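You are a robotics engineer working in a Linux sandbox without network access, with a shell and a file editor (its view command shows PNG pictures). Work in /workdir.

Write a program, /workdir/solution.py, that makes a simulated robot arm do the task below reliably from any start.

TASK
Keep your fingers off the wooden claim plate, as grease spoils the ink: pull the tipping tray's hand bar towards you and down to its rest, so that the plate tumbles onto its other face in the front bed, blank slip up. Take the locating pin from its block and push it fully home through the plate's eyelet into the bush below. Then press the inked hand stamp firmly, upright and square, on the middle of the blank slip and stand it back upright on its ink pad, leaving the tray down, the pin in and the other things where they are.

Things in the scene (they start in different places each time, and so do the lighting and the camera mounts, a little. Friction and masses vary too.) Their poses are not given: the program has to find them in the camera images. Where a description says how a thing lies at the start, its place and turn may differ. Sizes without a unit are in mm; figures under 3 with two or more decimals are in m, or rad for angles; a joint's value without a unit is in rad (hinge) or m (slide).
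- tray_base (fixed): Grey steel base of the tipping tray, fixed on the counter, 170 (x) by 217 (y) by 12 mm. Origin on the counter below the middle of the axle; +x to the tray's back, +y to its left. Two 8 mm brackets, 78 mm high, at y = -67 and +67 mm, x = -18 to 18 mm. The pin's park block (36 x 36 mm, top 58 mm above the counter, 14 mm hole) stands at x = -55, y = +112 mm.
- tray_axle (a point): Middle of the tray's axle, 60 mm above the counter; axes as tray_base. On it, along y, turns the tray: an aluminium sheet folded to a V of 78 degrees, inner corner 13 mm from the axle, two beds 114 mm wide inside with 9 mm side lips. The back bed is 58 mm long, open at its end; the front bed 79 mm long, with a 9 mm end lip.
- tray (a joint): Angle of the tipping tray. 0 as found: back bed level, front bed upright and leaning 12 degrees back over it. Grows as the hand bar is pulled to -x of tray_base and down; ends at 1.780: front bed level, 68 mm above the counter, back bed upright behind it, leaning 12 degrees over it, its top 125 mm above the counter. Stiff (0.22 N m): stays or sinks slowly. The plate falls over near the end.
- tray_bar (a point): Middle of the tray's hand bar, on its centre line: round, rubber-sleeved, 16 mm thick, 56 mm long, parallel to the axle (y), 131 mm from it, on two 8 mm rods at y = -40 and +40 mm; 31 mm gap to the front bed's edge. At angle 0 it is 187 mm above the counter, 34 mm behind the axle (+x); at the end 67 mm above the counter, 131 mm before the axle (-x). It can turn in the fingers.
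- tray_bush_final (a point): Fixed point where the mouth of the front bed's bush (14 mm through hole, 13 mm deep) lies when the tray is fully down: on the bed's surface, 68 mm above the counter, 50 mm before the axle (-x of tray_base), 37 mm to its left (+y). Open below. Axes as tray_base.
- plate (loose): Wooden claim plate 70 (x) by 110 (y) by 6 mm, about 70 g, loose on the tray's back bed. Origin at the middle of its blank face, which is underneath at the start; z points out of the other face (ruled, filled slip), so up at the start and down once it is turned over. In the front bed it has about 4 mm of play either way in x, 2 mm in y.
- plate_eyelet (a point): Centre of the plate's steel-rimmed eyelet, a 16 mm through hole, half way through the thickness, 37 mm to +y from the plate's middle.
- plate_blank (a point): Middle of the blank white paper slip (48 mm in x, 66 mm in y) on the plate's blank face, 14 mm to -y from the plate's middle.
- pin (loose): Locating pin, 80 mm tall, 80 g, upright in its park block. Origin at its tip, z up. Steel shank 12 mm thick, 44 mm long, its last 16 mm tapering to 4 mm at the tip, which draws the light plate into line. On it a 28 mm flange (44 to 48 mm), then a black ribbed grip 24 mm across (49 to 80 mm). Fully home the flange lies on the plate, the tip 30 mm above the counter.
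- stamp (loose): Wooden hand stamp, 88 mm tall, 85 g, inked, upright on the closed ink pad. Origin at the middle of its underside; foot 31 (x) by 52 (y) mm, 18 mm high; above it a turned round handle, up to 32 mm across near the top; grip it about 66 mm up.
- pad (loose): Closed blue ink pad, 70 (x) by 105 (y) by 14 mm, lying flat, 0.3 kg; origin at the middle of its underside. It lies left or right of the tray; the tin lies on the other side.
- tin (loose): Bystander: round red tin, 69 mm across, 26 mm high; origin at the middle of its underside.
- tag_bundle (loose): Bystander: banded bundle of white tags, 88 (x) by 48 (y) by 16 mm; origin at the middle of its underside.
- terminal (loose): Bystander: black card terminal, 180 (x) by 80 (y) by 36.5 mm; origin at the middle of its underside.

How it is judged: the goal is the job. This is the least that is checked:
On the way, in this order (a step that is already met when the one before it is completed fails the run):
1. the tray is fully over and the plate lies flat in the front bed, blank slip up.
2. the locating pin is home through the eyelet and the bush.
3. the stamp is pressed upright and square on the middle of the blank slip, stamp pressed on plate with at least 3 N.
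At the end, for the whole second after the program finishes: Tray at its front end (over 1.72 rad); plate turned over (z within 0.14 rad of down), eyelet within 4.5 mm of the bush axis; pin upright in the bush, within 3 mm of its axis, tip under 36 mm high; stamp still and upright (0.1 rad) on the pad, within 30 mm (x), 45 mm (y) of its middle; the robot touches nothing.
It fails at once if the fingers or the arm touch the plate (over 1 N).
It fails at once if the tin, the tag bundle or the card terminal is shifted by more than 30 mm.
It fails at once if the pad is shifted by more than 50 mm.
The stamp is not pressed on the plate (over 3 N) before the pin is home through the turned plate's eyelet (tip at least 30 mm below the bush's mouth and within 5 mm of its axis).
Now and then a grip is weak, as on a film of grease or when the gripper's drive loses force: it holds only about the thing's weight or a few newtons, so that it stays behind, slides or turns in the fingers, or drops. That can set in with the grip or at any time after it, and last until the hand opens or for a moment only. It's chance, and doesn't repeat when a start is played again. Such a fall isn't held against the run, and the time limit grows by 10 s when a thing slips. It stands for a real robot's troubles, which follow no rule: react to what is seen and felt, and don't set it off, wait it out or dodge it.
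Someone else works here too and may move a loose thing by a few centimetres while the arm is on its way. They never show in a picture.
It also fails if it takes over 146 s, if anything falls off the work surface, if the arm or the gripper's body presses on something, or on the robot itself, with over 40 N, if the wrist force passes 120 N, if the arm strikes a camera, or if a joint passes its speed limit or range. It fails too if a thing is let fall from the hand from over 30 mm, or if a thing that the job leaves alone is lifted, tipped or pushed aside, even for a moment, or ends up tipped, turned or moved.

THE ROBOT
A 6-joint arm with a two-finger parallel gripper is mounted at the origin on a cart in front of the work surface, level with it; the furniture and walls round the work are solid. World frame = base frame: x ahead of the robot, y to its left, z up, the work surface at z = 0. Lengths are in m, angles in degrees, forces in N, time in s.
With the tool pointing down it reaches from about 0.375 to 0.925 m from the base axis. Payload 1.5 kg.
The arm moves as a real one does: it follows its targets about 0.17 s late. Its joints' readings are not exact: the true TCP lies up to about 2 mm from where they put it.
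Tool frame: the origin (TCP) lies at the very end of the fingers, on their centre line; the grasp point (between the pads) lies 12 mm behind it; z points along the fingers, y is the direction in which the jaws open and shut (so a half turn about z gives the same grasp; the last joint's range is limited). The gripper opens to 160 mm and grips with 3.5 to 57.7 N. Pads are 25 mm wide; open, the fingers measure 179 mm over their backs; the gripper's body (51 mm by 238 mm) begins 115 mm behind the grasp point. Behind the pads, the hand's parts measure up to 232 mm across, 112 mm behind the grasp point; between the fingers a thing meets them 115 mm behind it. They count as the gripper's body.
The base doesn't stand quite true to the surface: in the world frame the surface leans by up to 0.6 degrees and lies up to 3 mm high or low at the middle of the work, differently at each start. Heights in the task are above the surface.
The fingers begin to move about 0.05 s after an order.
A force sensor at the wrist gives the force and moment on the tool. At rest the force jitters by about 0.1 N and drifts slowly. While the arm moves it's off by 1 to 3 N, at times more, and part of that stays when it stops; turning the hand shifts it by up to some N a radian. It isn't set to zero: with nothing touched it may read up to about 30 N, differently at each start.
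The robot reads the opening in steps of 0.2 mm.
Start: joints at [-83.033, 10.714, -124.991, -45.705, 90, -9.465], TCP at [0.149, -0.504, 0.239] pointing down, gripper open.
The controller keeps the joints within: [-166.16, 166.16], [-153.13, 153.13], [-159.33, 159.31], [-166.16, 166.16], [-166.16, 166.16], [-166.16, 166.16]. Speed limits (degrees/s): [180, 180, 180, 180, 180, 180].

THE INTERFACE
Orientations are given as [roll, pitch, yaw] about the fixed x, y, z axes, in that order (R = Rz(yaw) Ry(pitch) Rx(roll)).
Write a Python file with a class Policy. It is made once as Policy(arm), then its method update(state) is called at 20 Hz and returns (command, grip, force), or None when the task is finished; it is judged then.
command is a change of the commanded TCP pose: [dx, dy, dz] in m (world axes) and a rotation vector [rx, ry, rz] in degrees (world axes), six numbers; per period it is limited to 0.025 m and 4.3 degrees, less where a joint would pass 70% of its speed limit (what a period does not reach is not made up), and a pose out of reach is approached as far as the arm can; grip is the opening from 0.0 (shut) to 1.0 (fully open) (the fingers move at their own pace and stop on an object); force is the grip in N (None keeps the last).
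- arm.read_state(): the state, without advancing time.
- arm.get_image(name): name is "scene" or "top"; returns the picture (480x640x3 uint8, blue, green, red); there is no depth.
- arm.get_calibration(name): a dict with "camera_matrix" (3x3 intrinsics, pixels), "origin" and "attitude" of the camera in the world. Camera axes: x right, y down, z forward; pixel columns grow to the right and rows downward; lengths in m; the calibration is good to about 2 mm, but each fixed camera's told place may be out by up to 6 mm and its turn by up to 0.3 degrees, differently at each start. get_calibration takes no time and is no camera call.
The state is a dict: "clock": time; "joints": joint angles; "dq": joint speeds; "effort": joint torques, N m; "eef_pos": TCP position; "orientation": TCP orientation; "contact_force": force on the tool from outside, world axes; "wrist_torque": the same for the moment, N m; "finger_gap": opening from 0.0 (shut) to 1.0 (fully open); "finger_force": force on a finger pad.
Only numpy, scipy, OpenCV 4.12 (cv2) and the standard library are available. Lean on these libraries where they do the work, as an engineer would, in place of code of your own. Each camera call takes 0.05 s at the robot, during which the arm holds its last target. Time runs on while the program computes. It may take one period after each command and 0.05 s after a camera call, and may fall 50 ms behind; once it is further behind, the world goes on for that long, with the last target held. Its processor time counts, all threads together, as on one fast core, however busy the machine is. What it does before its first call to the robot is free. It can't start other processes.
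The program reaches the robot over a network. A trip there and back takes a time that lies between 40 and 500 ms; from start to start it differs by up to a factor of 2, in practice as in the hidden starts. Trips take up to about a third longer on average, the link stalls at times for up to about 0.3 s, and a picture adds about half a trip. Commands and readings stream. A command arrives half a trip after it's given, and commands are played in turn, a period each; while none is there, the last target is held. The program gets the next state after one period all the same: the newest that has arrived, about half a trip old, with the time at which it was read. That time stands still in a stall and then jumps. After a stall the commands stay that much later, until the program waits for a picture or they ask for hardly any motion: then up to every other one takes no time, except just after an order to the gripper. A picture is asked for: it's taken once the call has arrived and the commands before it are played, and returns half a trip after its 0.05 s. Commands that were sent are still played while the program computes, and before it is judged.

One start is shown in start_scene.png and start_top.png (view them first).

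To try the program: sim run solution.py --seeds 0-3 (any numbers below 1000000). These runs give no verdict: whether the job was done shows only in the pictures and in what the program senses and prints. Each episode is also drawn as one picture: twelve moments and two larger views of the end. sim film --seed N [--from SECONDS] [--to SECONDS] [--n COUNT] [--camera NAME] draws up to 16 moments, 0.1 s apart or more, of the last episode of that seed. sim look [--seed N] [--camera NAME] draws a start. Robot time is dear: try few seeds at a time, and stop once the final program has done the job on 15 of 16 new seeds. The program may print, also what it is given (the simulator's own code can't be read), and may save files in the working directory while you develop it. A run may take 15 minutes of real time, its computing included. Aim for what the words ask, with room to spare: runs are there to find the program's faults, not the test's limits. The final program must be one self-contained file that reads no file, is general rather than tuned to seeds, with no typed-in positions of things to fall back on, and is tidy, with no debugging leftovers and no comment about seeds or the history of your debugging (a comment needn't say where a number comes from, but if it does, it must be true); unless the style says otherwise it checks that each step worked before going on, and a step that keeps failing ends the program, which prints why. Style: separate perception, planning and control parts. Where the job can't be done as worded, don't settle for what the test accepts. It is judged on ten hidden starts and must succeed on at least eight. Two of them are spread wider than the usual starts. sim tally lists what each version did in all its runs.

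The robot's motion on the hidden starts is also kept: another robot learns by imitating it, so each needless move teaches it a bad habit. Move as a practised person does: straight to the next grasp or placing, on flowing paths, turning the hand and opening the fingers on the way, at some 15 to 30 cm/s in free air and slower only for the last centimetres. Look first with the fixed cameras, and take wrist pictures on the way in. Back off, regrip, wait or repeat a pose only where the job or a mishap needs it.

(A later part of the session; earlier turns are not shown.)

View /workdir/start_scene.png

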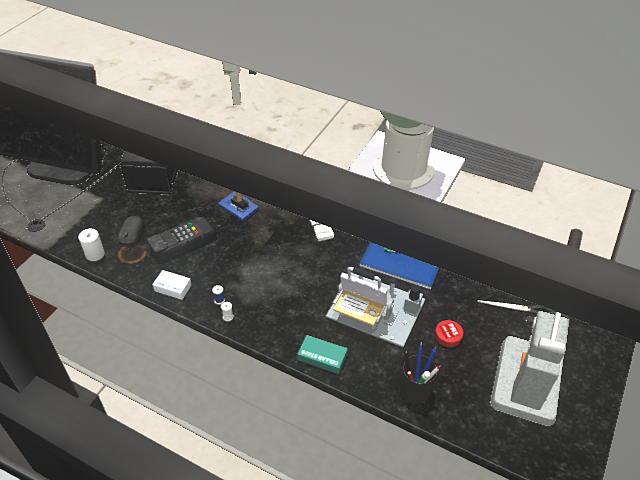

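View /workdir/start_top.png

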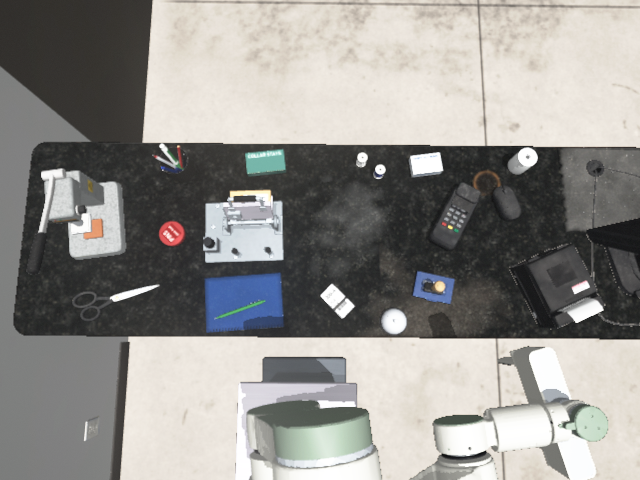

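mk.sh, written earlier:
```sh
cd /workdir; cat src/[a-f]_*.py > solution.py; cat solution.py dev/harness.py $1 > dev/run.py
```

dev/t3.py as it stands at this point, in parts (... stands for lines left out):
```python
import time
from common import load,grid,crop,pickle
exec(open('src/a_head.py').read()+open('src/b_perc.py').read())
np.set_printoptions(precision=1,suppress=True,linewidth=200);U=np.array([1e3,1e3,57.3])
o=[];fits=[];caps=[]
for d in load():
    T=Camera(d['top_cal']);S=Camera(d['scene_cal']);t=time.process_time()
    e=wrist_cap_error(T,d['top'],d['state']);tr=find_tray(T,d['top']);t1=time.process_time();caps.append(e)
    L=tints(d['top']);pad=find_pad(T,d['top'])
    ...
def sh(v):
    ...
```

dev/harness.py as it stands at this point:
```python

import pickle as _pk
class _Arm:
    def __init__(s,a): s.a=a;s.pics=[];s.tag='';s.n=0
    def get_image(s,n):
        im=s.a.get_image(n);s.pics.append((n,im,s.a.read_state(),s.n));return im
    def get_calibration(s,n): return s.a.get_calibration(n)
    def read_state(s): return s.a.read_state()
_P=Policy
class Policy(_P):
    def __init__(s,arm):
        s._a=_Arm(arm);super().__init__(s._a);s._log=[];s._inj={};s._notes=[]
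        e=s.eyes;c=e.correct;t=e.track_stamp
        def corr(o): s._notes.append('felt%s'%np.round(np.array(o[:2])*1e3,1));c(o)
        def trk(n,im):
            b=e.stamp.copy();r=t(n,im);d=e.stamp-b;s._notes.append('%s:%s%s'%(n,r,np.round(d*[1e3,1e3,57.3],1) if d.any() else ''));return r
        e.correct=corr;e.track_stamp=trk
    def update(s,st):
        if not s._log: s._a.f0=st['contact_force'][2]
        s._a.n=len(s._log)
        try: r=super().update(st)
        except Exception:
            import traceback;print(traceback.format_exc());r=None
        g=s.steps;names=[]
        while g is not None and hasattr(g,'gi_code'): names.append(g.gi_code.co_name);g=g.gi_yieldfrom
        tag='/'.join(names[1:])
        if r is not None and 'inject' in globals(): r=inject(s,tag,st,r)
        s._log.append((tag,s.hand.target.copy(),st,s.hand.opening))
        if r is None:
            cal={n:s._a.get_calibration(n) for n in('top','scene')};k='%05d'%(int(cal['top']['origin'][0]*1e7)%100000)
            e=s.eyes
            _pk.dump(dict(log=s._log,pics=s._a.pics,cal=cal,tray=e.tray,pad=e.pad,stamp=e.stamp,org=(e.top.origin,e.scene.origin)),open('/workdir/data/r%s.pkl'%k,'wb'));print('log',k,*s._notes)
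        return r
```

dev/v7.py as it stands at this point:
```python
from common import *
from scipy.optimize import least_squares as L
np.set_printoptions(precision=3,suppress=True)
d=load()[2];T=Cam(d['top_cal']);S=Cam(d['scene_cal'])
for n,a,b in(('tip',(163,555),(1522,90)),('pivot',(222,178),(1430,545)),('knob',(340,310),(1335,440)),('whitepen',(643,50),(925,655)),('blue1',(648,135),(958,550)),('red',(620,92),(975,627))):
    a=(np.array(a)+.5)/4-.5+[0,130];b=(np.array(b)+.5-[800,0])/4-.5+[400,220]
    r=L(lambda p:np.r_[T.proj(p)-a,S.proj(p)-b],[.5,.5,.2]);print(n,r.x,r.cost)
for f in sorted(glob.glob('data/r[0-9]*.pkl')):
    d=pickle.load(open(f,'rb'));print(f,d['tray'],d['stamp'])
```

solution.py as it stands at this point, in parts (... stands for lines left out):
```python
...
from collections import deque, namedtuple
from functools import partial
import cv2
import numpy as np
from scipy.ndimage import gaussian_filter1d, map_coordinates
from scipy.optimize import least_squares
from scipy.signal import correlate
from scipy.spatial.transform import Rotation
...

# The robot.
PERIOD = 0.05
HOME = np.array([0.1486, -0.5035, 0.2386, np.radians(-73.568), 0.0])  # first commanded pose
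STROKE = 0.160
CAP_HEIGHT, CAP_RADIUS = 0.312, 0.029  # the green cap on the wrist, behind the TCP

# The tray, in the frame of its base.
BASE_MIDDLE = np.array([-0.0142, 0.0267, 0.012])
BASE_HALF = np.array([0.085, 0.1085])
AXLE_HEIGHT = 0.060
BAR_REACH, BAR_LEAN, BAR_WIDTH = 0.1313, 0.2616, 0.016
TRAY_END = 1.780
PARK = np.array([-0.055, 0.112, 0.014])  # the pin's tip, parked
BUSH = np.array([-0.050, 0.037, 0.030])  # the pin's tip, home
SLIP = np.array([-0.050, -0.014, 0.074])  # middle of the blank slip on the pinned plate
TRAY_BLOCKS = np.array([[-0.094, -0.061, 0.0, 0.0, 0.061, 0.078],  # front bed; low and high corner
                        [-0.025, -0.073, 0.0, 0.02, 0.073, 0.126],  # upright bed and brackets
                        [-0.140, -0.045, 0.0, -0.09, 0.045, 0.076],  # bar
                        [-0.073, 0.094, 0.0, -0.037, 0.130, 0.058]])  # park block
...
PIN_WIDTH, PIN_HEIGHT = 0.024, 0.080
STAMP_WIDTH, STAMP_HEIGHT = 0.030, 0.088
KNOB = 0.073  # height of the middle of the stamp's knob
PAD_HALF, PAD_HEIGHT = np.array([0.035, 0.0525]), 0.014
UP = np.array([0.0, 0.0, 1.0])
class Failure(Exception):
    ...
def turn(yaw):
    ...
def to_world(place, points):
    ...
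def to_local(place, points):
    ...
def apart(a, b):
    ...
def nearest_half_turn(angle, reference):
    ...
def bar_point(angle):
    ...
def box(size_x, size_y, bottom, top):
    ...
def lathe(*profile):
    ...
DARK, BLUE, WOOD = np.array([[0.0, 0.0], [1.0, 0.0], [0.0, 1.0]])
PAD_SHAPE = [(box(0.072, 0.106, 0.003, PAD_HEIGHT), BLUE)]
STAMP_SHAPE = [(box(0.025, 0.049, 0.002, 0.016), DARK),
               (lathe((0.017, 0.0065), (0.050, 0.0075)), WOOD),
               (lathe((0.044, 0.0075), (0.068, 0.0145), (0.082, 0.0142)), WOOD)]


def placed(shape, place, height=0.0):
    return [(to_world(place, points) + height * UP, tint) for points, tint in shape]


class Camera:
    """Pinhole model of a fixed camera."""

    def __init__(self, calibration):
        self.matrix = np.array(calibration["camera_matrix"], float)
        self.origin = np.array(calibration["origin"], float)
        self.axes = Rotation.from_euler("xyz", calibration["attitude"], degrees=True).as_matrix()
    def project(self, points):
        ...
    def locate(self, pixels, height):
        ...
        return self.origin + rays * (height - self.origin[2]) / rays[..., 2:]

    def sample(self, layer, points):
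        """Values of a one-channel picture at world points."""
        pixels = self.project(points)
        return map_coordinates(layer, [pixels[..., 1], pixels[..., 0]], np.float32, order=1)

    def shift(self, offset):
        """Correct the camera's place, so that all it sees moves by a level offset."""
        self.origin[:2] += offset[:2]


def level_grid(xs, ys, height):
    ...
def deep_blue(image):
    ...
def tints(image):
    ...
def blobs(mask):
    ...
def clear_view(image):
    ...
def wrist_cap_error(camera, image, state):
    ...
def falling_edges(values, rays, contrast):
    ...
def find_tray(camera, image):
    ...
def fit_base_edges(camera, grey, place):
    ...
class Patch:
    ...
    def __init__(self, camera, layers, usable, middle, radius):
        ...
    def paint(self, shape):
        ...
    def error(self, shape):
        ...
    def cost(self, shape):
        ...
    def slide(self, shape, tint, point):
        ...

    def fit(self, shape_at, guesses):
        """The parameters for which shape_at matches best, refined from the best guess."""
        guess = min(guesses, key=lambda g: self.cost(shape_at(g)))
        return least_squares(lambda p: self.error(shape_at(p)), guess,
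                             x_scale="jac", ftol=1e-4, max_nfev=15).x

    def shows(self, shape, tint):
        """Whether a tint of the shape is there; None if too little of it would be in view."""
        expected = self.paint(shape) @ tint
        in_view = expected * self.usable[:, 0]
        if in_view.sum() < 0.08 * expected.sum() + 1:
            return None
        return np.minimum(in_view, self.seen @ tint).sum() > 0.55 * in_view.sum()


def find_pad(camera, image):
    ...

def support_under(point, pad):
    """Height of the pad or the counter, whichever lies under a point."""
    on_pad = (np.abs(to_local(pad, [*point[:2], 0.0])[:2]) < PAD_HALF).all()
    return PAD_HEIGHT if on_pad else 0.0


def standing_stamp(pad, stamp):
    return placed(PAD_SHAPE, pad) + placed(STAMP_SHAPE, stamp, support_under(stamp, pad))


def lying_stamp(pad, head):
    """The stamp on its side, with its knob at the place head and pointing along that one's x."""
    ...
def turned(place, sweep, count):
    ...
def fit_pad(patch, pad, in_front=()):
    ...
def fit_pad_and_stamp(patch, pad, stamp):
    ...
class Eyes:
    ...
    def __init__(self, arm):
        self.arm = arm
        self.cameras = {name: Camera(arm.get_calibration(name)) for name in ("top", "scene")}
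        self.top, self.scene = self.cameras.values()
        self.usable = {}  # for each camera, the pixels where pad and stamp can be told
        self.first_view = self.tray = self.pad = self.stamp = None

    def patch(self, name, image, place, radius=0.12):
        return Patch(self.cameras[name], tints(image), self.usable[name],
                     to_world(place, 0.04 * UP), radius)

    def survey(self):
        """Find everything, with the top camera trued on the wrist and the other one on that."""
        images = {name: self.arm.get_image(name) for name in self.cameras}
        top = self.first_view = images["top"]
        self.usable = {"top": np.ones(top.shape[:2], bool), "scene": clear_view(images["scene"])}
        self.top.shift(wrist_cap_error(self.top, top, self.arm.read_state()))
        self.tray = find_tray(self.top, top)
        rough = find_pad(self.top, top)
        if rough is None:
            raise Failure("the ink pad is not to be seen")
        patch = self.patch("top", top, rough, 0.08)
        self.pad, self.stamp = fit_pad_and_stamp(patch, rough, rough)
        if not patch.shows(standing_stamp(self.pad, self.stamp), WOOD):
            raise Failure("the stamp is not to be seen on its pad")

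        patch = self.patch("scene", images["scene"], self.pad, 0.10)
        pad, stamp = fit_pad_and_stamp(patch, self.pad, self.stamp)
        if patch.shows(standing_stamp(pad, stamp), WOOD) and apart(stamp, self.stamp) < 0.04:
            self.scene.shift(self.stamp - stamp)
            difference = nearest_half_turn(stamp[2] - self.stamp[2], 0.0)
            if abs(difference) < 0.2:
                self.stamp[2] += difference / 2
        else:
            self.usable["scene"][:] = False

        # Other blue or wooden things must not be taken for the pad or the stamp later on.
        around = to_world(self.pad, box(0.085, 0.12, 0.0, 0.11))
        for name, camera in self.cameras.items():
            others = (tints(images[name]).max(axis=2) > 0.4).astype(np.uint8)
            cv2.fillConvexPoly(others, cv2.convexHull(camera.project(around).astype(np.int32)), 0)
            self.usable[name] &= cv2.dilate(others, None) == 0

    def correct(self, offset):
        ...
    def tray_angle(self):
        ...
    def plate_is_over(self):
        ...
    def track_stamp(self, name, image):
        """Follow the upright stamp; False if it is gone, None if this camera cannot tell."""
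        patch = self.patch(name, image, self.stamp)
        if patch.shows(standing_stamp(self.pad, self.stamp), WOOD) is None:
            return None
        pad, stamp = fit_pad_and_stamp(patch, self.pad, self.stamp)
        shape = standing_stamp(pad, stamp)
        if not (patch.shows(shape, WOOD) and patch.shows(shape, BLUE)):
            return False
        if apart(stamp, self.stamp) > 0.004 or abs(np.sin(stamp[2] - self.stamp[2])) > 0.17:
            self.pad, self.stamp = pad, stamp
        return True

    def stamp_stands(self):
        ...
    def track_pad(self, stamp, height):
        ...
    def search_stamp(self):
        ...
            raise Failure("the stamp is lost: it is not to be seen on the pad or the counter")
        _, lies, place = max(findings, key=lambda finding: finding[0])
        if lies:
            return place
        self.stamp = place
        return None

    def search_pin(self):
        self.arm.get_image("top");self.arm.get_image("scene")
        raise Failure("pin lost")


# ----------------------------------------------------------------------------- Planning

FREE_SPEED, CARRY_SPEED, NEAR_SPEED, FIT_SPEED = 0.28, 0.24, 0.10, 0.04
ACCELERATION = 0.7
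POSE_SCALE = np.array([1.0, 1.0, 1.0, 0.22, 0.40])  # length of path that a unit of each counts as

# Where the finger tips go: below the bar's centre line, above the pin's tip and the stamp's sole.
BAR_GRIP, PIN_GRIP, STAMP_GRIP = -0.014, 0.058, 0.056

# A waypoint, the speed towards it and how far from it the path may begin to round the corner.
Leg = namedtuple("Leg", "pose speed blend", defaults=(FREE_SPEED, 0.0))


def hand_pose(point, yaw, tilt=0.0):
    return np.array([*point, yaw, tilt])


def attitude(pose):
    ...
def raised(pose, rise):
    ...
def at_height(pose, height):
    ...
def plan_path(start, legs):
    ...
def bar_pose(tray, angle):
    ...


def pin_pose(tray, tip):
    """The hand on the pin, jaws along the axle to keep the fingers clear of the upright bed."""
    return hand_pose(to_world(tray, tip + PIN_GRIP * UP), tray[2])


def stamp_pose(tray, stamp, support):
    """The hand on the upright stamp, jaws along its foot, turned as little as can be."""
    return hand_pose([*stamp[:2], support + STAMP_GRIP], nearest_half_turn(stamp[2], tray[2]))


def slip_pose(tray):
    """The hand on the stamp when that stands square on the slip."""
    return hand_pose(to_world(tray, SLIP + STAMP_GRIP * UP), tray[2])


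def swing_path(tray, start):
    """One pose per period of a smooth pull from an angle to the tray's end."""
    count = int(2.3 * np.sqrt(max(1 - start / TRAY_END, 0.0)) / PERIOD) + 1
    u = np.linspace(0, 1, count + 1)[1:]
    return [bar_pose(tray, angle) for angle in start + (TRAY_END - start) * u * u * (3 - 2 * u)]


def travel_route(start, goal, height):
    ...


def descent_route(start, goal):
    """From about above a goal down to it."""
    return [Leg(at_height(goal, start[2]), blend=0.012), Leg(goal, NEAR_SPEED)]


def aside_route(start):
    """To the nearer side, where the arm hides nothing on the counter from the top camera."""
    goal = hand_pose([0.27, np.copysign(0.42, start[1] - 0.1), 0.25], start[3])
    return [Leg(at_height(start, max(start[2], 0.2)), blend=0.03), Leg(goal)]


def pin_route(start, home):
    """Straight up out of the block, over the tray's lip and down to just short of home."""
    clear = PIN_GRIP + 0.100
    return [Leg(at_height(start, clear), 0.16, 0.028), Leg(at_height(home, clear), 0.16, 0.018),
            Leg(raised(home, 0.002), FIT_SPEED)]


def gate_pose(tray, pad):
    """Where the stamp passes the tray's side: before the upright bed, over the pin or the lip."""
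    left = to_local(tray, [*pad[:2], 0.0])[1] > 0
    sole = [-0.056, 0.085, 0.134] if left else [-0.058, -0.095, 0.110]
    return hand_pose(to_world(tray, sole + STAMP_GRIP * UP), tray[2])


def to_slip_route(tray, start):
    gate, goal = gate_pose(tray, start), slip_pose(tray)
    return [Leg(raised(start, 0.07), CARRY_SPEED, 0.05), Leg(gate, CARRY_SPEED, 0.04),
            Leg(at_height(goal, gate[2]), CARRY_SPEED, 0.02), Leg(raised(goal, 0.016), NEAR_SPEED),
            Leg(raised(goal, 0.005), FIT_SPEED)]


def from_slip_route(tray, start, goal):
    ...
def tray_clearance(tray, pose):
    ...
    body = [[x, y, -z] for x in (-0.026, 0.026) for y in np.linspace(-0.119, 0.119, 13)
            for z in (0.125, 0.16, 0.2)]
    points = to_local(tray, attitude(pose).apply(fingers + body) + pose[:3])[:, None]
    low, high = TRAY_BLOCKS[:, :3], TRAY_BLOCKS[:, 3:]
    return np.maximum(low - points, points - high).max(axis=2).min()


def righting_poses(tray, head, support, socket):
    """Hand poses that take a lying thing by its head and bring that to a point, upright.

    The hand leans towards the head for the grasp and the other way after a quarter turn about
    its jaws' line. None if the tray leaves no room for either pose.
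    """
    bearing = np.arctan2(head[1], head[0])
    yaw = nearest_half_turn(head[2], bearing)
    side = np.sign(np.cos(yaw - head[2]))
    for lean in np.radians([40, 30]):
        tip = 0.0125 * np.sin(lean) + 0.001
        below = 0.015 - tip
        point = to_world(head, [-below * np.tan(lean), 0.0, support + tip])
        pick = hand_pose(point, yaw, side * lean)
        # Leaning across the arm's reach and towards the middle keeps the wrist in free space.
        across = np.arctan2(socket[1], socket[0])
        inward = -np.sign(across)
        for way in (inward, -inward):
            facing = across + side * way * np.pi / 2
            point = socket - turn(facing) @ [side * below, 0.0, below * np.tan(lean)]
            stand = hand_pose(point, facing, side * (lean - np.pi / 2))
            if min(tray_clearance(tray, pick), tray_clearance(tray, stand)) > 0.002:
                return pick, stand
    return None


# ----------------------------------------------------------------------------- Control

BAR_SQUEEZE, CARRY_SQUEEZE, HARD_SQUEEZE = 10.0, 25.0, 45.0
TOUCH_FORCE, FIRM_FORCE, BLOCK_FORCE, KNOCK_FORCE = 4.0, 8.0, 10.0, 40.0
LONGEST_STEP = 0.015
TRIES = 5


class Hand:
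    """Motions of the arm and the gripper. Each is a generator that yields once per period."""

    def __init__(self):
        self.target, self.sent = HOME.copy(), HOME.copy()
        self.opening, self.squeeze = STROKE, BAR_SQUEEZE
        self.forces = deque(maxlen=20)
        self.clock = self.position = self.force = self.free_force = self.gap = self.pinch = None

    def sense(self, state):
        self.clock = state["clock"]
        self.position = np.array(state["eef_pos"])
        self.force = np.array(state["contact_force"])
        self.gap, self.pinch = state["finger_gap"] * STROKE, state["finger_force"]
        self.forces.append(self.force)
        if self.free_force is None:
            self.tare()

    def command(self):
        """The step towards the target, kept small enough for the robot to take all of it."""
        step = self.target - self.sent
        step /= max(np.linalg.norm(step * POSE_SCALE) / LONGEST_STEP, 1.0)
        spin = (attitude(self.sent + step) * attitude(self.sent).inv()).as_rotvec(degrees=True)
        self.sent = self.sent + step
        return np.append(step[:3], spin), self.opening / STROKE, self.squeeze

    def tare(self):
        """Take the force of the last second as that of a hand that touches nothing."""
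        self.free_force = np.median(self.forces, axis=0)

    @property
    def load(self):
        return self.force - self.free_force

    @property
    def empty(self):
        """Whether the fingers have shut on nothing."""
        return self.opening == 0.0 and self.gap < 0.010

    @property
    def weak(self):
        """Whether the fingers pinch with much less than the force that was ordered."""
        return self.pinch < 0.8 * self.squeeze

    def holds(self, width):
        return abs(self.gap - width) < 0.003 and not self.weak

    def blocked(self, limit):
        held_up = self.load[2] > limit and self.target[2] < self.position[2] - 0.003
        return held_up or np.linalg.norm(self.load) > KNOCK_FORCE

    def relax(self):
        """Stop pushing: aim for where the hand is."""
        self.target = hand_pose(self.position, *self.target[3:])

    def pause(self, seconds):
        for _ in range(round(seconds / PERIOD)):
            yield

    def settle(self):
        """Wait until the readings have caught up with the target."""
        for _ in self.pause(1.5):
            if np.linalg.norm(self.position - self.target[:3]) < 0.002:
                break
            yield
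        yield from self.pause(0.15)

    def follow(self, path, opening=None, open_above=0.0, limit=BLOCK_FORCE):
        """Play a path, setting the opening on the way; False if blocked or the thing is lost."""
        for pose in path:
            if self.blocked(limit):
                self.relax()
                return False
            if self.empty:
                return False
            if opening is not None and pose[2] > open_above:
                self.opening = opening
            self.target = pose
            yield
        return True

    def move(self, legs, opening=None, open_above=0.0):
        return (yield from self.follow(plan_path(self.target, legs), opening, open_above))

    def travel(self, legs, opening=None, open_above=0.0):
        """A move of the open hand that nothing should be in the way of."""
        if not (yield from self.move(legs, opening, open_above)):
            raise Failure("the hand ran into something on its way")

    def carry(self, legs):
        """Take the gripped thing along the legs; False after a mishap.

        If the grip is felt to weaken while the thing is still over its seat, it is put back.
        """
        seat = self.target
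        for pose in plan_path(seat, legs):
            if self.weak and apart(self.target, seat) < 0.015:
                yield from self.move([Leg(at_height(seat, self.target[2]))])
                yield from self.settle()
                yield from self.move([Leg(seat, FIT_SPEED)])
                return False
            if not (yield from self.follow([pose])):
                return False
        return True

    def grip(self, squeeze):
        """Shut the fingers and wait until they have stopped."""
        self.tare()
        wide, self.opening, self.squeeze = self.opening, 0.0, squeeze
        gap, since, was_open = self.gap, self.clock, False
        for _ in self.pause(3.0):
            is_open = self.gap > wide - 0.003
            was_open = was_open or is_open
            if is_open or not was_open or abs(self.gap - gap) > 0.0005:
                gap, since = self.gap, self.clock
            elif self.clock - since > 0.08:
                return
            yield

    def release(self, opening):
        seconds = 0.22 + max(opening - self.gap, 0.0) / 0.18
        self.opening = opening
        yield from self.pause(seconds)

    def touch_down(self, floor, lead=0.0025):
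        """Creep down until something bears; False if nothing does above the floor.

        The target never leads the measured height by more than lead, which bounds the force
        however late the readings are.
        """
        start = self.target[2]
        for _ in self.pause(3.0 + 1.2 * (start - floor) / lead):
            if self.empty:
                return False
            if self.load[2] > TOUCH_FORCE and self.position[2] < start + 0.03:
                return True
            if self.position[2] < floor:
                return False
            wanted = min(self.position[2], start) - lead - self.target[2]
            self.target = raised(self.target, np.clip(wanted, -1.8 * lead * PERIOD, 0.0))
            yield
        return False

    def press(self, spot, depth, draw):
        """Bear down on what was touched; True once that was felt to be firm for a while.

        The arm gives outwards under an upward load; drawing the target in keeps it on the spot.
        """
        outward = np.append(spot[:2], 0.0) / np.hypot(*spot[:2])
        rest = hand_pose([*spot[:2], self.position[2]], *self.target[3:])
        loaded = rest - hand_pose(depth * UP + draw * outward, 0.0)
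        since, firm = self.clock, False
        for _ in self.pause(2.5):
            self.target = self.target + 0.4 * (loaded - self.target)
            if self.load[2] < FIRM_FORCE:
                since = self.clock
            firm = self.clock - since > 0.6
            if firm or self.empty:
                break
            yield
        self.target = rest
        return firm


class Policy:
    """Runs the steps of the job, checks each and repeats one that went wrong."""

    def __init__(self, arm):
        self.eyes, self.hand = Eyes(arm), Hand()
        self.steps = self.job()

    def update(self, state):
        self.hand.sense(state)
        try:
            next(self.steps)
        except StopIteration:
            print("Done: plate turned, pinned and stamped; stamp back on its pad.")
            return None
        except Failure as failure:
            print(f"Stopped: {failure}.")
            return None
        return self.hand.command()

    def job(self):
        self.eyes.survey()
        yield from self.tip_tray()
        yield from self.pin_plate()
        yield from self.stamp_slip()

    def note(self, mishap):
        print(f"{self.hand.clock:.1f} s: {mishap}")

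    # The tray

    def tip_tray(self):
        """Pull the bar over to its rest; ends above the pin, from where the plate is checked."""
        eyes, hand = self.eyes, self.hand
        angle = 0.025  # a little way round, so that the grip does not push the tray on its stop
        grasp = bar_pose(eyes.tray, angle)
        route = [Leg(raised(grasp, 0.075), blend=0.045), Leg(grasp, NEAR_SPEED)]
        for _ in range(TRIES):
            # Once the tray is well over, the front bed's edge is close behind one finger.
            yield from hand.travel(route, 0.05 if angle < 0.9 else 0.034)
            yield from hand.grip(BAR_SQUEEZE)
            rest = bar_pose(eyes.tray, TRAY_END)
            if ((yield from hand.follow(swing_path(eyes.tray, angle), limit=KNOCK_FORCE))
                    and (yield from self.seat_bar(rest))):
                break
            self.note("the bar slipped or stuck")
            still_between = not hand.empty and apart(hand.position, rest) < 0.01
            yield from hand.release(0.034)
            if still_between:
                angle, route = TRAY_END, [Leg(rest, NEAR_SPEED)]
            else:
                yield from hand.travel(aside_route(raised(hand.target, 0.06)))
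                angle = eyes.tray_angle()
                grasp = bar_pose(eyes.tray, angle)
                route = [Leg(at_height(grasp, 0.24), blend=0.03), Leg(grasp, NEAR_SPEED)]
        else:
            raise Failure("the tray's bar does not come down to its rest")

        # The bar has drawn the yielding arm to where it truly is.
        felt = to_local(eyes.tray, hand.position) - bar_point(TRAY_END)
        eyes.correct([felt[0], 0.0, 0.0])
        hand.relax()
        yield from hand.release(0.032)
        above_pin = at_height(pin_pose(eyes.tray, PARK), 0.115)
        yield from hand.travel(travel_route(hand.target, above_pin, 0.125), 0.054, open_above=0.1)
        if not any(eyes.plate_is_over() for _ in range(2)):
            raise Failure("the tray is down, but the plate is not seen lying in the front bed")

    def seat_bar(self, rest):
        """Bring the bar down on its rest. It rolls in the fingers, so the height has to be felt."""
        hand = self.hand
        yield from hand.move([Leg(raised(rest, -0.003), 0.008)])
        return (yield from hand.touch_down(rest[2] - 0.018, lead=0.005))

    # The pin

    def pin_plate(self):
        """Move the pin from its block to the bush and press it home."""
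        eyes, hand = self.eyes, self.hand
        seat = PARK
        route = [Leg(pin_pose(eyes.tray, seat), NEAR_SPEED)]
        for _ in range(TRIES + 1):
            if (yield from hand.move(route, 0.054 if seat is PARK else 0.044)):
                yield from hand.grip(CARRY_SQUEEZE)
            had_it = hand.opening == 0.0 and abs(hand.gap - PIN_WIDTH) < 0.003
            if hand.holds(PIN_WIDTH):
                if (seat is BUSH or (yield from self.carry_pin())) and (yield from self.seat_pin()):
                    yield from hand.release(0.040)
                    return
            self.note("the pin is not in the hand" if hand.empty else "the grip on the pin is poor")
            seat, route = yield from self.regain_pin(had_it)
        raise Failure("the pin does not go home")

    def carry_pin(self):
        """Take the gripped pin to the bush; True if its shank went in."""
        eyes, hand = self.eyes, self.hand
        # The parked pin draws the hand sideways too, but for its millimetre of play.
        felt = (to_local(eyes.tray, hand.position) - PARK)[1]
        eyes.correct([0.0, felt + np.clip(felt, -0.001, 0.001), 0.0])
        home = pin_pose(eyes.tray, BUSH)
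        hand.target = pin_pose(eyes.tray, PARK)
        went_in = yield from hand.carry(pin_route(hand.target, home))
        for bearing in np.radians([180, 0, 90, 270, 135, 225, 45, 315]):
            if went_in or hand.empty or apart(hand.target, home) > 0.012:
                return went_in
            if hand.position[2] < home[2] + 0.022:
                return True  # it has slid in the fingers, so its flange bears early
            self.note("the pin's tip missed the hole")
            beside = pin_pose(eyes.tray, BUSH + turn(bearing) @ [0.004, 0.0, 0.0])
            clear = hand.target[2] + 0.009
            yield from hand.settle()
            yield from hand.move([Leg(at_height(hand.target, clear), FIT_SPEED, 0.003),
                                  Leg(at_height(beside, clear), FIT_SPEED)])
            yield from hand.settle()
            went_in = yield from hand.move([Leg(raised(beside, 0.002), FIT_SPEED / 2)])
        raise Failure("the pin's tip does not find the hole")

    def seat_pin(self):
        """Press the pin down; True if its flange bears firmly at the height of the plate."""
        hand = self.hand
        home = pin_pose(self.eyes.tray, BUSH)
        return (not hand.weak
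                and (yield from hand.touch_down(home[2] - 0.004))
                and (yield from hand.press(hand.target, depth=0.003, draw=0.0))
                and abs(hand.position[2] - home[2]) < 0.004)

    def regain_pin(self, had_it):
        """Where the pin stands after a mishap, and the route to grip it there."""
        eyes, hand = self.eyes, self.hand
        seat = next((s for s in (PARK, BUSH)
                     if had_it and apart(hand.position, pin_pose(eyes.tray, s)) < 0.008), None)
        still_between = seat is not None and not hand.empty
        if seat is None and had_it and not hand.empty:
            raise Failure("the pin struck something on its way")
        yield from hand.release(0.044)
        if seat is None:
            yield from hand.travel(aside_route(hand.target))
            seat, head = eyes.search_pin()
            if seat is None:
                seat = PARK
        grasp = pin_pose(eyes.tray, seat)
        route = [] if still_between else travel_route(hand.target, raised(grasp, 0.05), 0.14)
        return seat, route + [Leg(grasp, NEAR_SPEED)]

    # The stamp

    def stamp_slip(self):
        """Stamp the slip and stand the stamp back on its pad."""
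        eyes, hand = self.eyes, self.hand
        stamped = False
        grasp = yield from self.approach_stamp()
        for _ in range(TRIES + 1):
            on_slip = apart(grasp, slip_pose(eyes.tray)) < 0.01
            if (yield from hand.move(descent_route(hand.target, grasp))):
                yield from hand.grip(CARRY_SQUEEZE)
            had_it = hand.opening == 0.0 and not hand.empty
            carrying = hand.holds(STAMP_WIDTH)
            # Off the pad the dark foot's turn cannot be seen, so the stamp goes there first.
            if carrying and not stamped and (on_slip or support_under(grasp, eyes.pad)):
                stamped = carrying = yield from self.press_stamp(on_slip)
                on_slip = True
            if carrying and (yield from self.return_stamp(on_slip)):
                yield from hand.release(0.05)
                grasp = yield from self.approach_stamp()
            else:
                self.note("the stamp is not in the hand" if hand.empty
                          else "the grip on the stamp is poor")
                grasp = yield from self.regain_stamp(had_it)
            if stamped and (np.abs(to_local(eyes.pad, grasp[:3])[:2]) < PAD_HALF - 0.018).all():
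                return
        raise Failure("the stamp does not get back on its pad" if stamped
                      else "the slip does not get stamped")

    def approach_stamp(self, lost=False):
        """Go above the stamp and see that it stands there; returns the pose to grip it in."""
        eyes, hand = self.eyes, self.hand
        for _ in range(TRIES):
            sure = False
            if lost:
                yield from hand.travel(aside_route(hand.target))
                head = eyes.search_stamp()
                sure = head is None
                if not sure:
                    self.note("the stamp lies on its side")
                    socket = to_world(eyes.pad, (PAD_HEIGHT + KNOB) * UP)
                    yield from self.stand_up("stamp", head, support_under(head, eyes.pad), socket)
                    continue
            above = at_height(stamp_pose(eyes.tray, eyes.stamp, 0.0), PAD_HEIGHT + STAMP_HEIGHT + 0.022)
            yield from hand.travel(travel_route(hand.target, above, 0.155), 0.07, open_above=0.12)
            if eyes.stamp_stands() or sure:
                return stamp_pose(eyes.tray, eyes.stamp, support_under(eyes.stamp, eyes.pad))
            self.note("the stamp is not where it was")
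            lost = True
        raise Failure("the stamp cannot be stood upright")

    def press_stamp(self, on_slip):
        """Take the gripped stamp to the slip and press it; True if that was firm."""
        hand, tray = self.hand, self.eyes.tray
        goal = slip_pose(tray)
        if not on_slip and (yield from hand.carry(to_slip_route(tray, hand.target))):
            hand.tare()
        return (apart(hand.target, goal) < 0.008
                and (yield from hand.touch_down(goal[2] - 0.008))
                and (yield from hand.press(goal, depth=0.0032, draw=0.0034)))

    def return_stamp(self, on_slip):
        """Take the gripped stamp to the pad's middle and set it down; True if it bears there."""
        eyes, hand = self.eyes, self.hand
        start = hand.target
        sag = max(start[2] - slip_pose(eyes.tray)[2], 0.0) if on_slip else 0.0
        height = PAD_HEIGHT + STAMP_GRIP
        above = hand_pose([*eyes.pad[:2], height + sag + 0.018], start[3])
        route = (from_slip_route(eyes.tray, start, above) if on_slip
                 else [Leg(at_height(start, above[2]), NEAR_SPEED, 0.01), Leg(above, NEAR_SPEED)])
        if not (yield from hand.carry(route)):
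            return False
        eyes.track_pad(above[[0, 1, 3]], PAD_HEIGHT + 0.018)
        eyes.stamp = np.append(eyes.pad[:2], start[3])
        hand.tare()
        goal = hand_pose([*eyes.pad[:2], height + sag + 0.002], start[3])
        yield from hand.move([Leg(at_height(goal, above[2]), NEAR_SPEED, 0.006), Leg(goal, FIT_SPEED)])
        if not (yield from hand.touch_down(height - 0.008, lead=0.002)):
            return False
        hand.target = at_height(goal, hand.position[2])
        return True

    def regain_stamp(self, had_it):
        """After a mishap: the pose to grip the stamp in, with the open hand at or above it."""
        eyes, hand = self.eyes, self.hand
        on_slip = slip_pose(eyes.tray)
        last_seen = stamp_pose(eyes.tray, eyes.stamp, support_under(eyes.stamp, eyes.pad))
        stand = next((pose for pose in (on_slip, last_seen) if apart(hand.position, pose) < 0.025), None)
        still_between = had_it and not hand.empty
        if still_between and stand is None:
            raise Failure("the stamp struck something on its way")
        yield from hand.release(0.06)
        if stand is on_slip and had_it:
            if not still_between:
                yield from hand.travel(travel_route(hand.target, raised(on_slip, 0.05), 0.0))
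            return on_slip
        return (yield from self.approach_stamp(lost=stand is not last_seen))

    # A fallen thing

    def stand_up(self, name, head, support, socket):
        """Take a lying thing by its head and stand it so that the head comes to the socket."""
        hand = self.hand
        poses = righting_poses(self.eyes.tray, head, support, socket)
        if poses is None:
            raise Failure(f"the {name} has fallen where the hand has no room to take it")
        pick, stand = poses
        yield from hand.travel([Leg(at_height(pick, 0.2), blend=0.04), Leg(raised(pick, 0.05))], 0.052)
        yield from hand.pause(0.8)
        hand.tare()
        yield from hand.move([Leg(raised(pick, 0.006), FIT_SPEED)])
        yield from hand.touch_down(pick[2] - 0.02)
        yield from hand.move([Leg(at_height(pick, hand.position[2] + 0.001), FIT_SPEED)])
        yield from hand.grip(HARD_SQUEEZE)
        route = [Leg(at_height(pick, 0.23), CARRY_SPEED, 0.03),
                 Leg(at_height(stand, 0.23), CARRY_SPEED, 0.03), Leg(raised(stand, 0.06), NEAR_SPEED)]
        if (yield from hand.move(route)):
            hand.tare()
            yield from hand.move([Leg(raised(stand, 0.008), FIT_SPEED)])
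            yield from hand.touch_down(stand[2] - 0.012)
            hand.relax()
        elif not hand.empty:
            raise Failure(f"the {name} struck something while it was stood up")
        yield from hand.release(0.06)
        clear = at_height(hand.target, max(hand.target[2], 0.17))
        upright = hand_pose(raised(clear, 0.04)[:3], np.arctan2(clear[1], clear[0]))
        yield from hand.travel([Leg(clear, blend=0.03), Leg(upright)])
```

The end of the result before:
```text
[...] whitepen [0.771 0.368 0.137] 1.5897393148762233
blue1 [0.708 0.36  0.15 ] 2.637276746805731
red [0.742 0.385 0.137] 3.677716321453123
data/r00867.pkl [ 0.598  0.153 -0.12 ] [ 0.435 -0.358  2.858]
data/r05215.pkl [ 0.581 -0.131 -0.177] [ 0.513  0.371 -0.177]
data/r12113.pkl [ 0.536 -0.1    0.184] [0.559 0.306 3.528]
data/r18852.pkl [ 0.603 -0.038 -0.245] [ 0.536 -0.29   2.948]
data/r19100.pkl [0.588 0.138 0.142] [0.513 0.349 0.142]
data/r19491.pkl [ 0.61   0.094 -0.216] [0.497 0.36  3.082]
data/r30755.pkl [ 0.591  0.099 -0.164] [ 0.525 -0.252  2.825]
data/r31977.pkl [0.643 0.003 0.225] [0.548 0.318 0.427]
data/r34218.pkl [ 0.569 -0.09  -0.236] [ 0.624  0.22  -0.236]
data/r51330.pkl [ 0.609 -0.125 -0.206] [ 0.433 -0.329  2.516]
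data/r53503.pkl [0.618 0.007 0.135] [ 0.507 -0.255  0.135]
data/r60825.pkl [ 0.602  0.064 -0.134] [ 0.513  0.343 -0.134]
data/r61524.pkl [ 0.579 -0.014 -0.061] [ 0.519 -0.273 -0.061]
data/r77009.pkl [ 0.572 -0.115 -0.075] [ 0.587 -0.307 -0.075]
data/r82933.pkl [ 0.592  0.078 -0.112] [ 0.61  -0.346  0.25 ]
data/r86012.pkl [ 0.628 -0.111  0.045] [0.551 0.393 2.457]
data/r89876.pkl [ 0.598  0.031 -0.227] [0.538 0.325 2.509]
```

```bash
cd /workdir; python3 - <<'E'
def ed(f,*prs):
    s=open(f).read()
    for a,b in prs:
        assert a in s,(f,a);s=s.replace(a,b)
    open(f,'w').write(s)
def between(f,a,b):
    s=open(f).read();i=s.index(a);return s[i:s.index(b,i)] if b else s[i:]
ed('src/a_head.py',('\n\n# The tray, in','\nSIDE_ROOM = 0.515  # further to the side than this, tall furniture stands on the counter\n\n# The tray, in'))
ed('src/b_perc.py',('class Camera:','''def hand_solids(state):
    """The two fingers and the gripper's body, as convex solids in the world."""
    inner = state["finger_gap"] * STROKE / 2
    finger = np.array([[x, y, z] for x in (-0.014, 0.014) for y, z in
                       ((inner, 0.002), (inner + 0.011, 0.002), (inner, -0.127), (inner + 0.03, -0.127))])
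    axes = Rotation.from_euler("xyz", state["orientation"], degrees=True)
    return [axes.apply(solid) + state["eef_pos"]
            for solid in (finger, finger * [1, -1, 1], box(0.055, 0.24, -0.19, -0.122))]


class Camera:'''),
('    def shift(self, offset):','''    def blot(self, mask, solids):
        """The mask without the pixels that the convex solids cover."""
        mask = mask.astype(np.uint8)
        for solid in solids:
            cv2.fillConvexPoly(mask, cv2.convexHull(self.project(solid).round().astype(np.int32)), 0)
        return mask

    def shift(self, offset):'''),
('def shows(self, shape, tint):','def shows(self, shape, tint, share=0.55):'),('> 0.55 * in_view','> share * in_view'))
ed('src/c_eyes.py',(between('src/c_eyes.py','        return Patch(','    def survey'),'''        camera = self.cameras[name]
        usable = camera.blot(self.usable[name], hand_solids(self.arm.read_state()))
        return Patch(camera, tints(image), usable, to_world(place, 0.04 * UP), radius)

'''),('self.first_view = ',''),
(between('src/c_eyes.py','            others = (','            self.usable[name] &='),'            others = camera.blot(tints(images[name]).max(axis=2) > 0.4, [around])\n'),
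('patch.shows(shape, BLUE))','patch.shows(shape, BLUE, 0.75))'),
(between('src/c_eyes.py','    def search_pin',None),'''    def search_pin(self):
        """Seek a lost pin's black grip from the block to the bush; its place in the base's frame."""
        step = 0.001
        grid = level_grid(np.arange(-0.085, -0.02, step), np.arange(0.02, 0.128, step), 0.088)
        grey = self.top.sample(self.arm.get_image("top").max(axis=2), to_world(self.tray, grid))
        dark = np.pad(grey < 0.5 * np.median(grey), 1).astype(np.uint8)
        radius = step * cv2.distanceTransform(dark, cv2.DIST_L2, 5)[1:-1, 1:-1]
        if radius.max() < 0.008:
            raise Failure("the pin has fallen over where the fingers cannot take it safely")
        return grid[np.unravel_index(radius.argmax(), radius.shape)]


'''))
P='src/d_plan.py'
ed(P,(between(P,'def stamp_pose','def swing_path'),'''def roomy_yaw(point, yaw):
    """The yaw, changed no more than it takes to keep the gripper's body from the furniture."""
    yaws = yaw + np.radians([0, 10, -10, 20, -20, 30, -30, 40, -40])
    extent = abs(point[1]) + 0.119 * np.abs(np.cos(yaws)) + 0.02 * np.abs(np.sin(yaws))
    return yaws[np.maximum(extent, SIDE_ROOM).argmin()]


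def stamp_pose(tray, stamp, support):
    """The hand on the upright stamp, with its jaws along the foot if there is room."""
    yaw = roomy_yaw(stamp, nearest_half_turn(stamp[2], tray[2]))
    return hand_pose([*stamp[:2], support + STAMP_GRIP], yaw)


def slip_pose(tray, twist):
    """The hand, turned by twist from the stamp's foot, when that stands square on the slip."""
    return hand_pose(to_world(tray, SLIP + STAMP_GRIP * UP), tray[2] + twist)


'''),
(between(P,'def aside_route','def pin_route'),'''def aside_route(start):
    """Back to the right, where the arm hides none of the work from the top camera."""
    goal = hand_pose([0.35, -0.45, 0.24], np.clip(start[3], -np.pi / 2, 0.5))
    return [Leg(at_height(start, max(start[2] + 0.04, 0.2)), blend=0.02), Leg(goal)]


'''),
(between(P,'def gate_pose','def righting_poses'),'''def gate_pose(tray, pad, yaw):
    """Where the stamp passes the tray's side: before the upright bed, over the pin or the lip."""
    left = to_local(tray, [*pad[:2], 0.0])[1] > 0
    sole = [-0.056, 0.085, 0.134] if left else [-0.058, -0.095, 0.110]
    return hand_pose(to_world(tray, sole + STAMP_GRIP * UP), yaw)


def to_slip_route(tray, start, goal):
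    gate = gate_pose(tray, start, goal[3])
    return [Leg(raised(start, 0.07), CARRY_SPEED, 0.05), Leg(gate, CARRY_SPEED, 0.04),
            Leg(at_height(goal, gate[2]), CARRY_SPEED, 0.02), Leg(raised(goal, 0.018), NEAR_SPEED),
            Leg(raised(goal, 0.005), FIT_SPEED)]


def from_slip_route(tray, start, goal, sag):
    """Back again, higher by as much as the stamp has slid down in the fingers."""
    gate = raised(gate_pose(tray, goal, start[3]), sag)
    return [Leg(at_height(start, gate[2]), CARRY_SPEED, 0.02), Leg(gate, CARRY_SPEED, 0.04),
            Leg(raised(goal, 0.04), CARRY_SPEED, 0.04), Leg(goal, NEAR_SPEED)]


def has_room(tray, pose):
    """Whether the open fingers, the gripper's body and the wrist clear the tray and the furniture."""
    fingers = [[x, y, -z] for x in (-0.012, 0.012) for y in (-0.036, 0.036)
               for z in np.arange(0.0, 0.13, 0.015)]
    body = [[x, y, -z] for x in (-0.026, 0.026) for y in np.linspace(-0.119, 0.119, 13)
            for z in (0.125, 0.16, 0.19)]
    wrist = list(lathe(*[(-z, 0.04) for z in np.arange(0.2, 0.33, 0.03)]))
    points = attitude(pose).apply(fingers + body + wrist) + pose[:3]
    local = to_local(tray, points)[:, None]
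    gaps = np.maximum(TRAY_BLOCKS[:, :3] - local, local - TRAY_BLOCKS[:, 3:]).max(axis=2)
    return gaps.min() > 0.002 and points[:, 1].max() < SIDE_ROOM + 0.02


'''),
('None if the tray leaves no room for either pose.','None if there is no room for that.'),
(between(P,'    for lean in np.radians([40, 30])','    return None\n'),'''    for lean in np.radians([40, 30, 20, 12]):
        tip = 0.0125 * np.sin(lean) + 0.001  # height of the TCP when a corner of the pad touches
        below = STAMP_WIDTH / 2 - tip
        pick = hand_pose(to_world(head, [-below * np.tan(lean), 0.0, support + tip]), yaw, side * lean)
        # Leaning across the arm's reach and towards the middle keeps the wrist in free space.
        across = np.arctan2(socket[1], socket[0])
        for swerve in np.radians([0, 20, -20, 40, -40]):
            facing = across + side * np.sign(across) * np.pi / 2 + swerve
            point = socket - turn(facing) @ [-side * below, 0.0, below * np.tan(lean)]
            stand = hand_pose(point, facing, side * (lean - np.pi / 2))
            if has_room(tray, pick) and has_room(tray, stand):
                return pick, stand
'''),('take a lying thing by its head and bring that to a point, upright','take the lying stamp by its knob and bring that to the socket, upright'),('towards the head','towards the knob'))
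ed('src/a_head.py',('further to the side than this','further to the left than this'));ed(P,('abs(point[1]) + 0.119','point[1] + 0.119'))
J='src/f_job.py'
ed(J,('        self.steps = self.job()','        self.twist = 0.0  # turn of the hand from the foot of the stamp that it holds\n        self.steps = self.job()'),
('aside_route(raised(hand.target, 0.06))','aside_route(hand.target)'),
(between(J,'            seat, head = eyes.search_pin()','        grasp = pin_pose'),'''            spot = eyes.search_pin()
            seat = BUSH if apart(spot, BUSH) < 0.012 else PARK
            if apart(spot, seat) > 0.012:
                yield from self.repark_pin(spot)
'''),
('    # The stamp\n','''    def repark_pin(self, spot):
        """Take a pin that leans between the block and the tray by its top, and put it in the block."""
        tray, hand = self.eyes.tray, self.hand
        if spot[1] < 0.06:
            raise Failure("the pin has fallen on the plate, which the fingers must not touch")
        self.note("the pin leans beside the tray")
        grasp, park = at_height(pin_pose(tray, spot), 0.082), raised(pin_pose(tray, PARK), 0.014)
        yield from hand.travel(travel_route(hand.target, raised(grasp, 0.07), 0.14)
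                               + [Leg(raised(grasp, 0.015), NEAR_SPEED), Leg(grasp, FIT_SPEED)], 0.04)
        yield from hand.grip(CARRY_SQUEEZE)
        yield from hand.move([Leg(at_height(grasp, 0.15), NEAR_SPEED, 0.01),
                              Leg(at_height(park, 0.15), NEAR_SPEED, 0.01), Leg(park, FIT_SPEED)])
        yield from hand.release(0.044)

    # The stamp
'''),
('slip_pose(eyes.tray)','slip_pose(eyes.tray, self.twist)'),('slip_pose(tray)','slip_pose(tray, self.twist)'),
('to_slip_route(tray, hand.target)','to_slip_route(tray, hand.target, goal)'),('start, above) if','start, above, sag) if'),
('''                return stamp_pose(eyes.tray, eyes.stamp, support_under(eyes.stamp, eyes.pad))
''','''                grasp = stamp_pose(eyes.tray, eyes.stamp, support_under(eyes.stamp, eyes.pad))
                self.twist = nearest_half_turn(grasp[3] - eyes.stamp[2], 0.0)
                return grasp
'''),
('height + sag + 0.018], start[3])','height + sag + 0.018], roomy_yaw(eyes.pad, start[3]))'),
('eyes.track_pad(above[[0, 1, 3]], ','eyes.track_pad([*above[:2], above[3] - self.twist], '),('np.append(eyes.pad[:2], start[3])','np.append(eyes.pad[:2], above[3] - self.twist)'),('sag + 0.002], start[3])','sag + 0.002], above[3])'),
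('''                yield from hand.release(0.05)
                grasp = yield from self.approach_stamp()
''','''                yield from hand.release(0.05)
                yield from hand.travel([Leg(at_height(hand.target, ABOVE_STAMP))])
                if stamped and eyes.stamp_stands() and well_on_pad(eyes.stamp, eyes.pad):
                    return
                grasp = yield from self.approach_stamp()
'''),
("(np.abs(to_local(eyes.pad, grasp[:3])[:2]) < PAD_HALF - 0.018).all()","well_on_pad(grasp, eyes.pad)"),
('PAD_HEIGHT + STAMP_HEIGHT + 0.022','ABOVE_STAMP'),
(between(J,'                    socket = to_world(eyes.pad','                    continue'),'                    yield from self.stand_stamp_up(head)\n'),
(between(J,'    # A fallen thing','        pick, stand = poses'),'''    def stand_stamp_up(self, head):
        """Take the lying stamp by its knob and stand it on the pad."""
        eyes, hand = self.eyes, self.hand
        socket = to_world(eyes.pad, (PAD_HEIGHT + KNOB) * UP)
        poses = righting_poses(eyes.tray, head, support_under(head, eyes.pad), socket)
        if poses is None:
            raise Failure("the stamp has fallen where the hand has no room to take it")
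'''),('f"the {name} struck','"the stamp struck'),
('''        upright = hand_pose(raised(clear, 0.04)[:3], np.arctan2(clear[1], clear[0]))
''','''        upright = hand_pose(clear[:3] * [1.0, 0.6, 1.15], 0.0)
'''),('at_height(pick, 0.23)','at_height(pick, 0.19)'),('at_height(stand, 0.23)','at_height(stand, 0.19)'))
ed(P,('\n# A waypoint','ABOVE_STAMP = PAD_HEIGHT + STAMP_HEIGHT + 0.022\n\n# A waypoint'))
ed('src/b_perc.py',('def standing_stamp','''def well_on_pad(point, pad):
    return (np.abs(to_local(pad, [*point[:2], 0.0])[:2]) < PAD_HALF - 0.018).all()


def standing_stamp'''))
ed('dev/harness.py',("        if r is None:\n","        if r is None or ('inject' in globals() and len(s._a.pics)!=s._inj.get('np')):\n            s._inj['np']=len(s._a.pics)\n"),(";print('log',k,*s._notes)","\n            if r is None or len(s._log)==1: print('log',k,*s._notes)"))
E
cat > dev/t7.py <<'E'
import time,pickle,glob,sys
exec(open('solution.py').read())
np.set_printoptions(precision=1,suppress=True,linewidth=200);U=np.array([1e3,1e3,57.3])
class A:
    def __init__(s,d): s.d=d;s.i=-1
    def get_calibration(s,n): return s.d['cal'][n]
    def get_image(s,n): s.i+=1;assert s.d['pics'][s.i][0]==n;return s.d['pics'][s.i][1]
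    def read_state(s): return s.d['pics'][s.i][2]
rng=np.random.default_rng(0)
def share(e,n,im):
    p=e.patch(n,im,e.stamp);x=p.paint(standing_stamp(e.pad,e.stamp))*p.usable;return np.minimum(x,p.seen).sum(0)/(x.sum(0)+1e-6)*100
if __name__=='__main__':
  for f in sorted(glob.glob('data/r[0-9]*.pkl')):
    d=pickle.load(open(f,'rb'));a=A(d);e=Eyes(a);e.survey();p0,s0=e.pad,e.stamp
    I=[i for i,p in enumerate(d['pics']) if p[0]=='scene' and apart(p[2]['eef_pos'],s0)<.02]
    if not I: continue
    im=d['pics'][2][1];strip=level_grid(np.arange(-0.086,-0.059,0.002),np.arange(-0.04,0.012,0.002),SLIP[2]);w=e.top.sample(tints(im)[...,1],to_world(e.tray,strip)).mean(1)
    a.i=I[0];out=[share(e,'scene',d['pics'][a.i][1])]
    for k in range(3):
        v=turn(rng.random()*6.3)@[.05,0,rng.uniform(-.4,.4)];e.pad,e.stamp=p0+v*(k>0),s0+v;a.i=I[0]-1
        try: r=e.stamp_stands()
        except AssertionError: r='blind'
        x=e.stamp-s0;x[2]=nearest_half_turn(x[2],0);out+=[r,x*U]
    if len(I)>1 and d['pics'][I[1]][2]['finger_gap']<.25:
        st=d['pics'][I[1]][2];a.i=I[1]-1;e.pad=p0+v;e.track_pad([*st['eef_pos'][:2],np.radians(st['orientation'][2])],.032);out+=['pad',(e.pad-p0)[:2]*1e3]
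    print(f[6:11],'%.2f %.2f'%(w.max(),w[-1]),*out)
E
sh dev/mk.sh dev/inj_drop.py; echo "WHAT='stamp'" >> dev/run.py; OPENBLAS_NUM_THREADS=1 python3 dev/t7.py && sim run dev/run.py --seeds 17-19
```

```text
05215 1.00 0.00 [95.3 97.4] True [0.  0.1 1.7] True [0.  0.1 1.7] True [-0.   0.1  1.7] pad [ 1.4 -0.6]
18852 0.98 0.00 [93.  96.3] True [ 0.3  0.2 -1.3] True [ 0.3  0.2 -1.2] True [ 0.3  0.2 -1.3] pad [0.6 1.7]
19100 1.00 0.06 [95.7 98.2] False [ 31.8 -38.6 -21.4] blind [ -5.8 -49.7 -14.9] False [ 33.2 -37.4   1.9] pad [-0.3  0.5]
19491 1.00 0.00 [95.1 97.4] True [-0.2  0.2  0.6] True [-0.2  0.2  0.6] True [-0.2  0.2  0.6] pad [ 1.3 -0.5]
31977 1.00 0.00 [94.5 97.2] True [-0.1 -0.   0.4] True [-0.1 -0.   0.4] True [-0.1 -0.   0.4] pad [ 1. -0.]
34218 1.00 0.00 [95.3 97.7] True [ 0.  -0.1 -1.1] True [ 0.  -0.1 -1.1] blind [-49.3  -8.4  -8.7] pad [ 0.2 -0.3]
51330 1.00 0.00 [94.6 96.4] True [-49.8   4.   17.9] True [ 0.   0.  -2.6] True [-44.8 -22.2  -8.2] pad [-0.   0.7]
53503 1.00 0.00 [95.3 91.1] True [-0.1 -0.  -1.8] True [-0.1 -0.  -1.3] True [-0.1 -0.  -1.2] pad [1.3 1.6]
60825 1.00 0.00 [93.3 92.1] True [-0.2  0.1 -1.2] True [-0.2  0.2 -0.5] True [-0.2  0.1 -1. ] pad [ 0.3 -0.5]
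61524 1.00 0.00 [95.9 98. ] True [0.1 0.1 0.2] True [0.1 0.1 0.2] True [0.1 0.1 0.2] pad [1.3 1.5]
77009 1.00 0.00 [94.3 91.2] True [0.3 0.3 1.1] True [0.3 0.3 1.1] True [0.3 0.3 1.1]
82933 1.00 0.00 [95.7 95.5] True [-0.2  0.  -0.3] True [-0.2  0.  -0.3] True [-0.2  0.  -0.3] pad [-0.2  0.9]
86012 1.00 0.00 [93.2 96.2] True [-46.7  18.   20.8] True [-0.  -0.3 -0.1] True [-0.  -0.3 -0. ] pad [-0.   0.1]
seed 17: ran (57.23 s, 1.07 s of it while the program computed)
  peaks (forces smoothed over 0.04 s; joint_speed as a share of its limit): {'wrist_N': 26.73, 'joint_speed': 0.45}
  printed:
    log 55470
    inject at y 0.458
    25.1 s: the stamp is not in the hand
    37.4 s: the stamp is not in the hand
    41.4 s: the stamp is not in the hand
    45.4 s: the stamp is not in the hand
    49.6 s: the stamp is not in the hand
    53.7 s: the stamp is not in the hand
    Stopped: the slip does not get stamped.
    log 55470 felt[0.4 0. ] top:True felt[ 0.  -0.2] scene:True scene:True[47.7 21.8 81.6] scene:True scene:True scene:True scene:True scene:True[ 0.6  1.1 29.4]
seed 18: ran (84.71 s, 1.11 s of it while the program computed)
  peaks (forces smoothed over 0.04 s; joint_speed as a share of its limit): {'wrist_N': 30.82, 'joint_speed': 0.55}
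  printed:
    log 05109
    inject at y 0.147
    26.6 s: the stamp is not in the hand
    29.3 s: the stamp lies on its side
    61.6 s: the grip on the stamp is poor
    65.9 s: the grip on the stamp is poor
    Done: plate turned, pinned and stamped; stamp back on its pad.
    log 05109 felt[1.9 0. ] top:True felt[0.  1.5] scene:True scene:True scene:True scene:True scene:True
seed 19: stopped at 146.01 s: out of time (146.01 s, 1.32 s of it while the program computed)
  peaks (forces smoothed over 0.04 s; joint_speed as a share of its limit): {'wrist_N': 28.87, 'joint_speed': 0.34}
  printed:
    log 48298
    inject at y 0.330
    23.4 s: the stamp is not in the hand
    26.8 s: the stamp lies on its side
    56.3 s: the stamp lies on its side
    85.7 s: the stamp lies on its side
    115.0 s: the stamp lies on its side
    144.7 s: the stamp lies on its side
seed 17 drawn, picture: /workdir/pics/film_38_17.png
seed 18 drawn, picture: /workdir/pics/film_38_18.png
seed 19 drawn, picture: /workdir/pics/film_38_19.png
3 run
```

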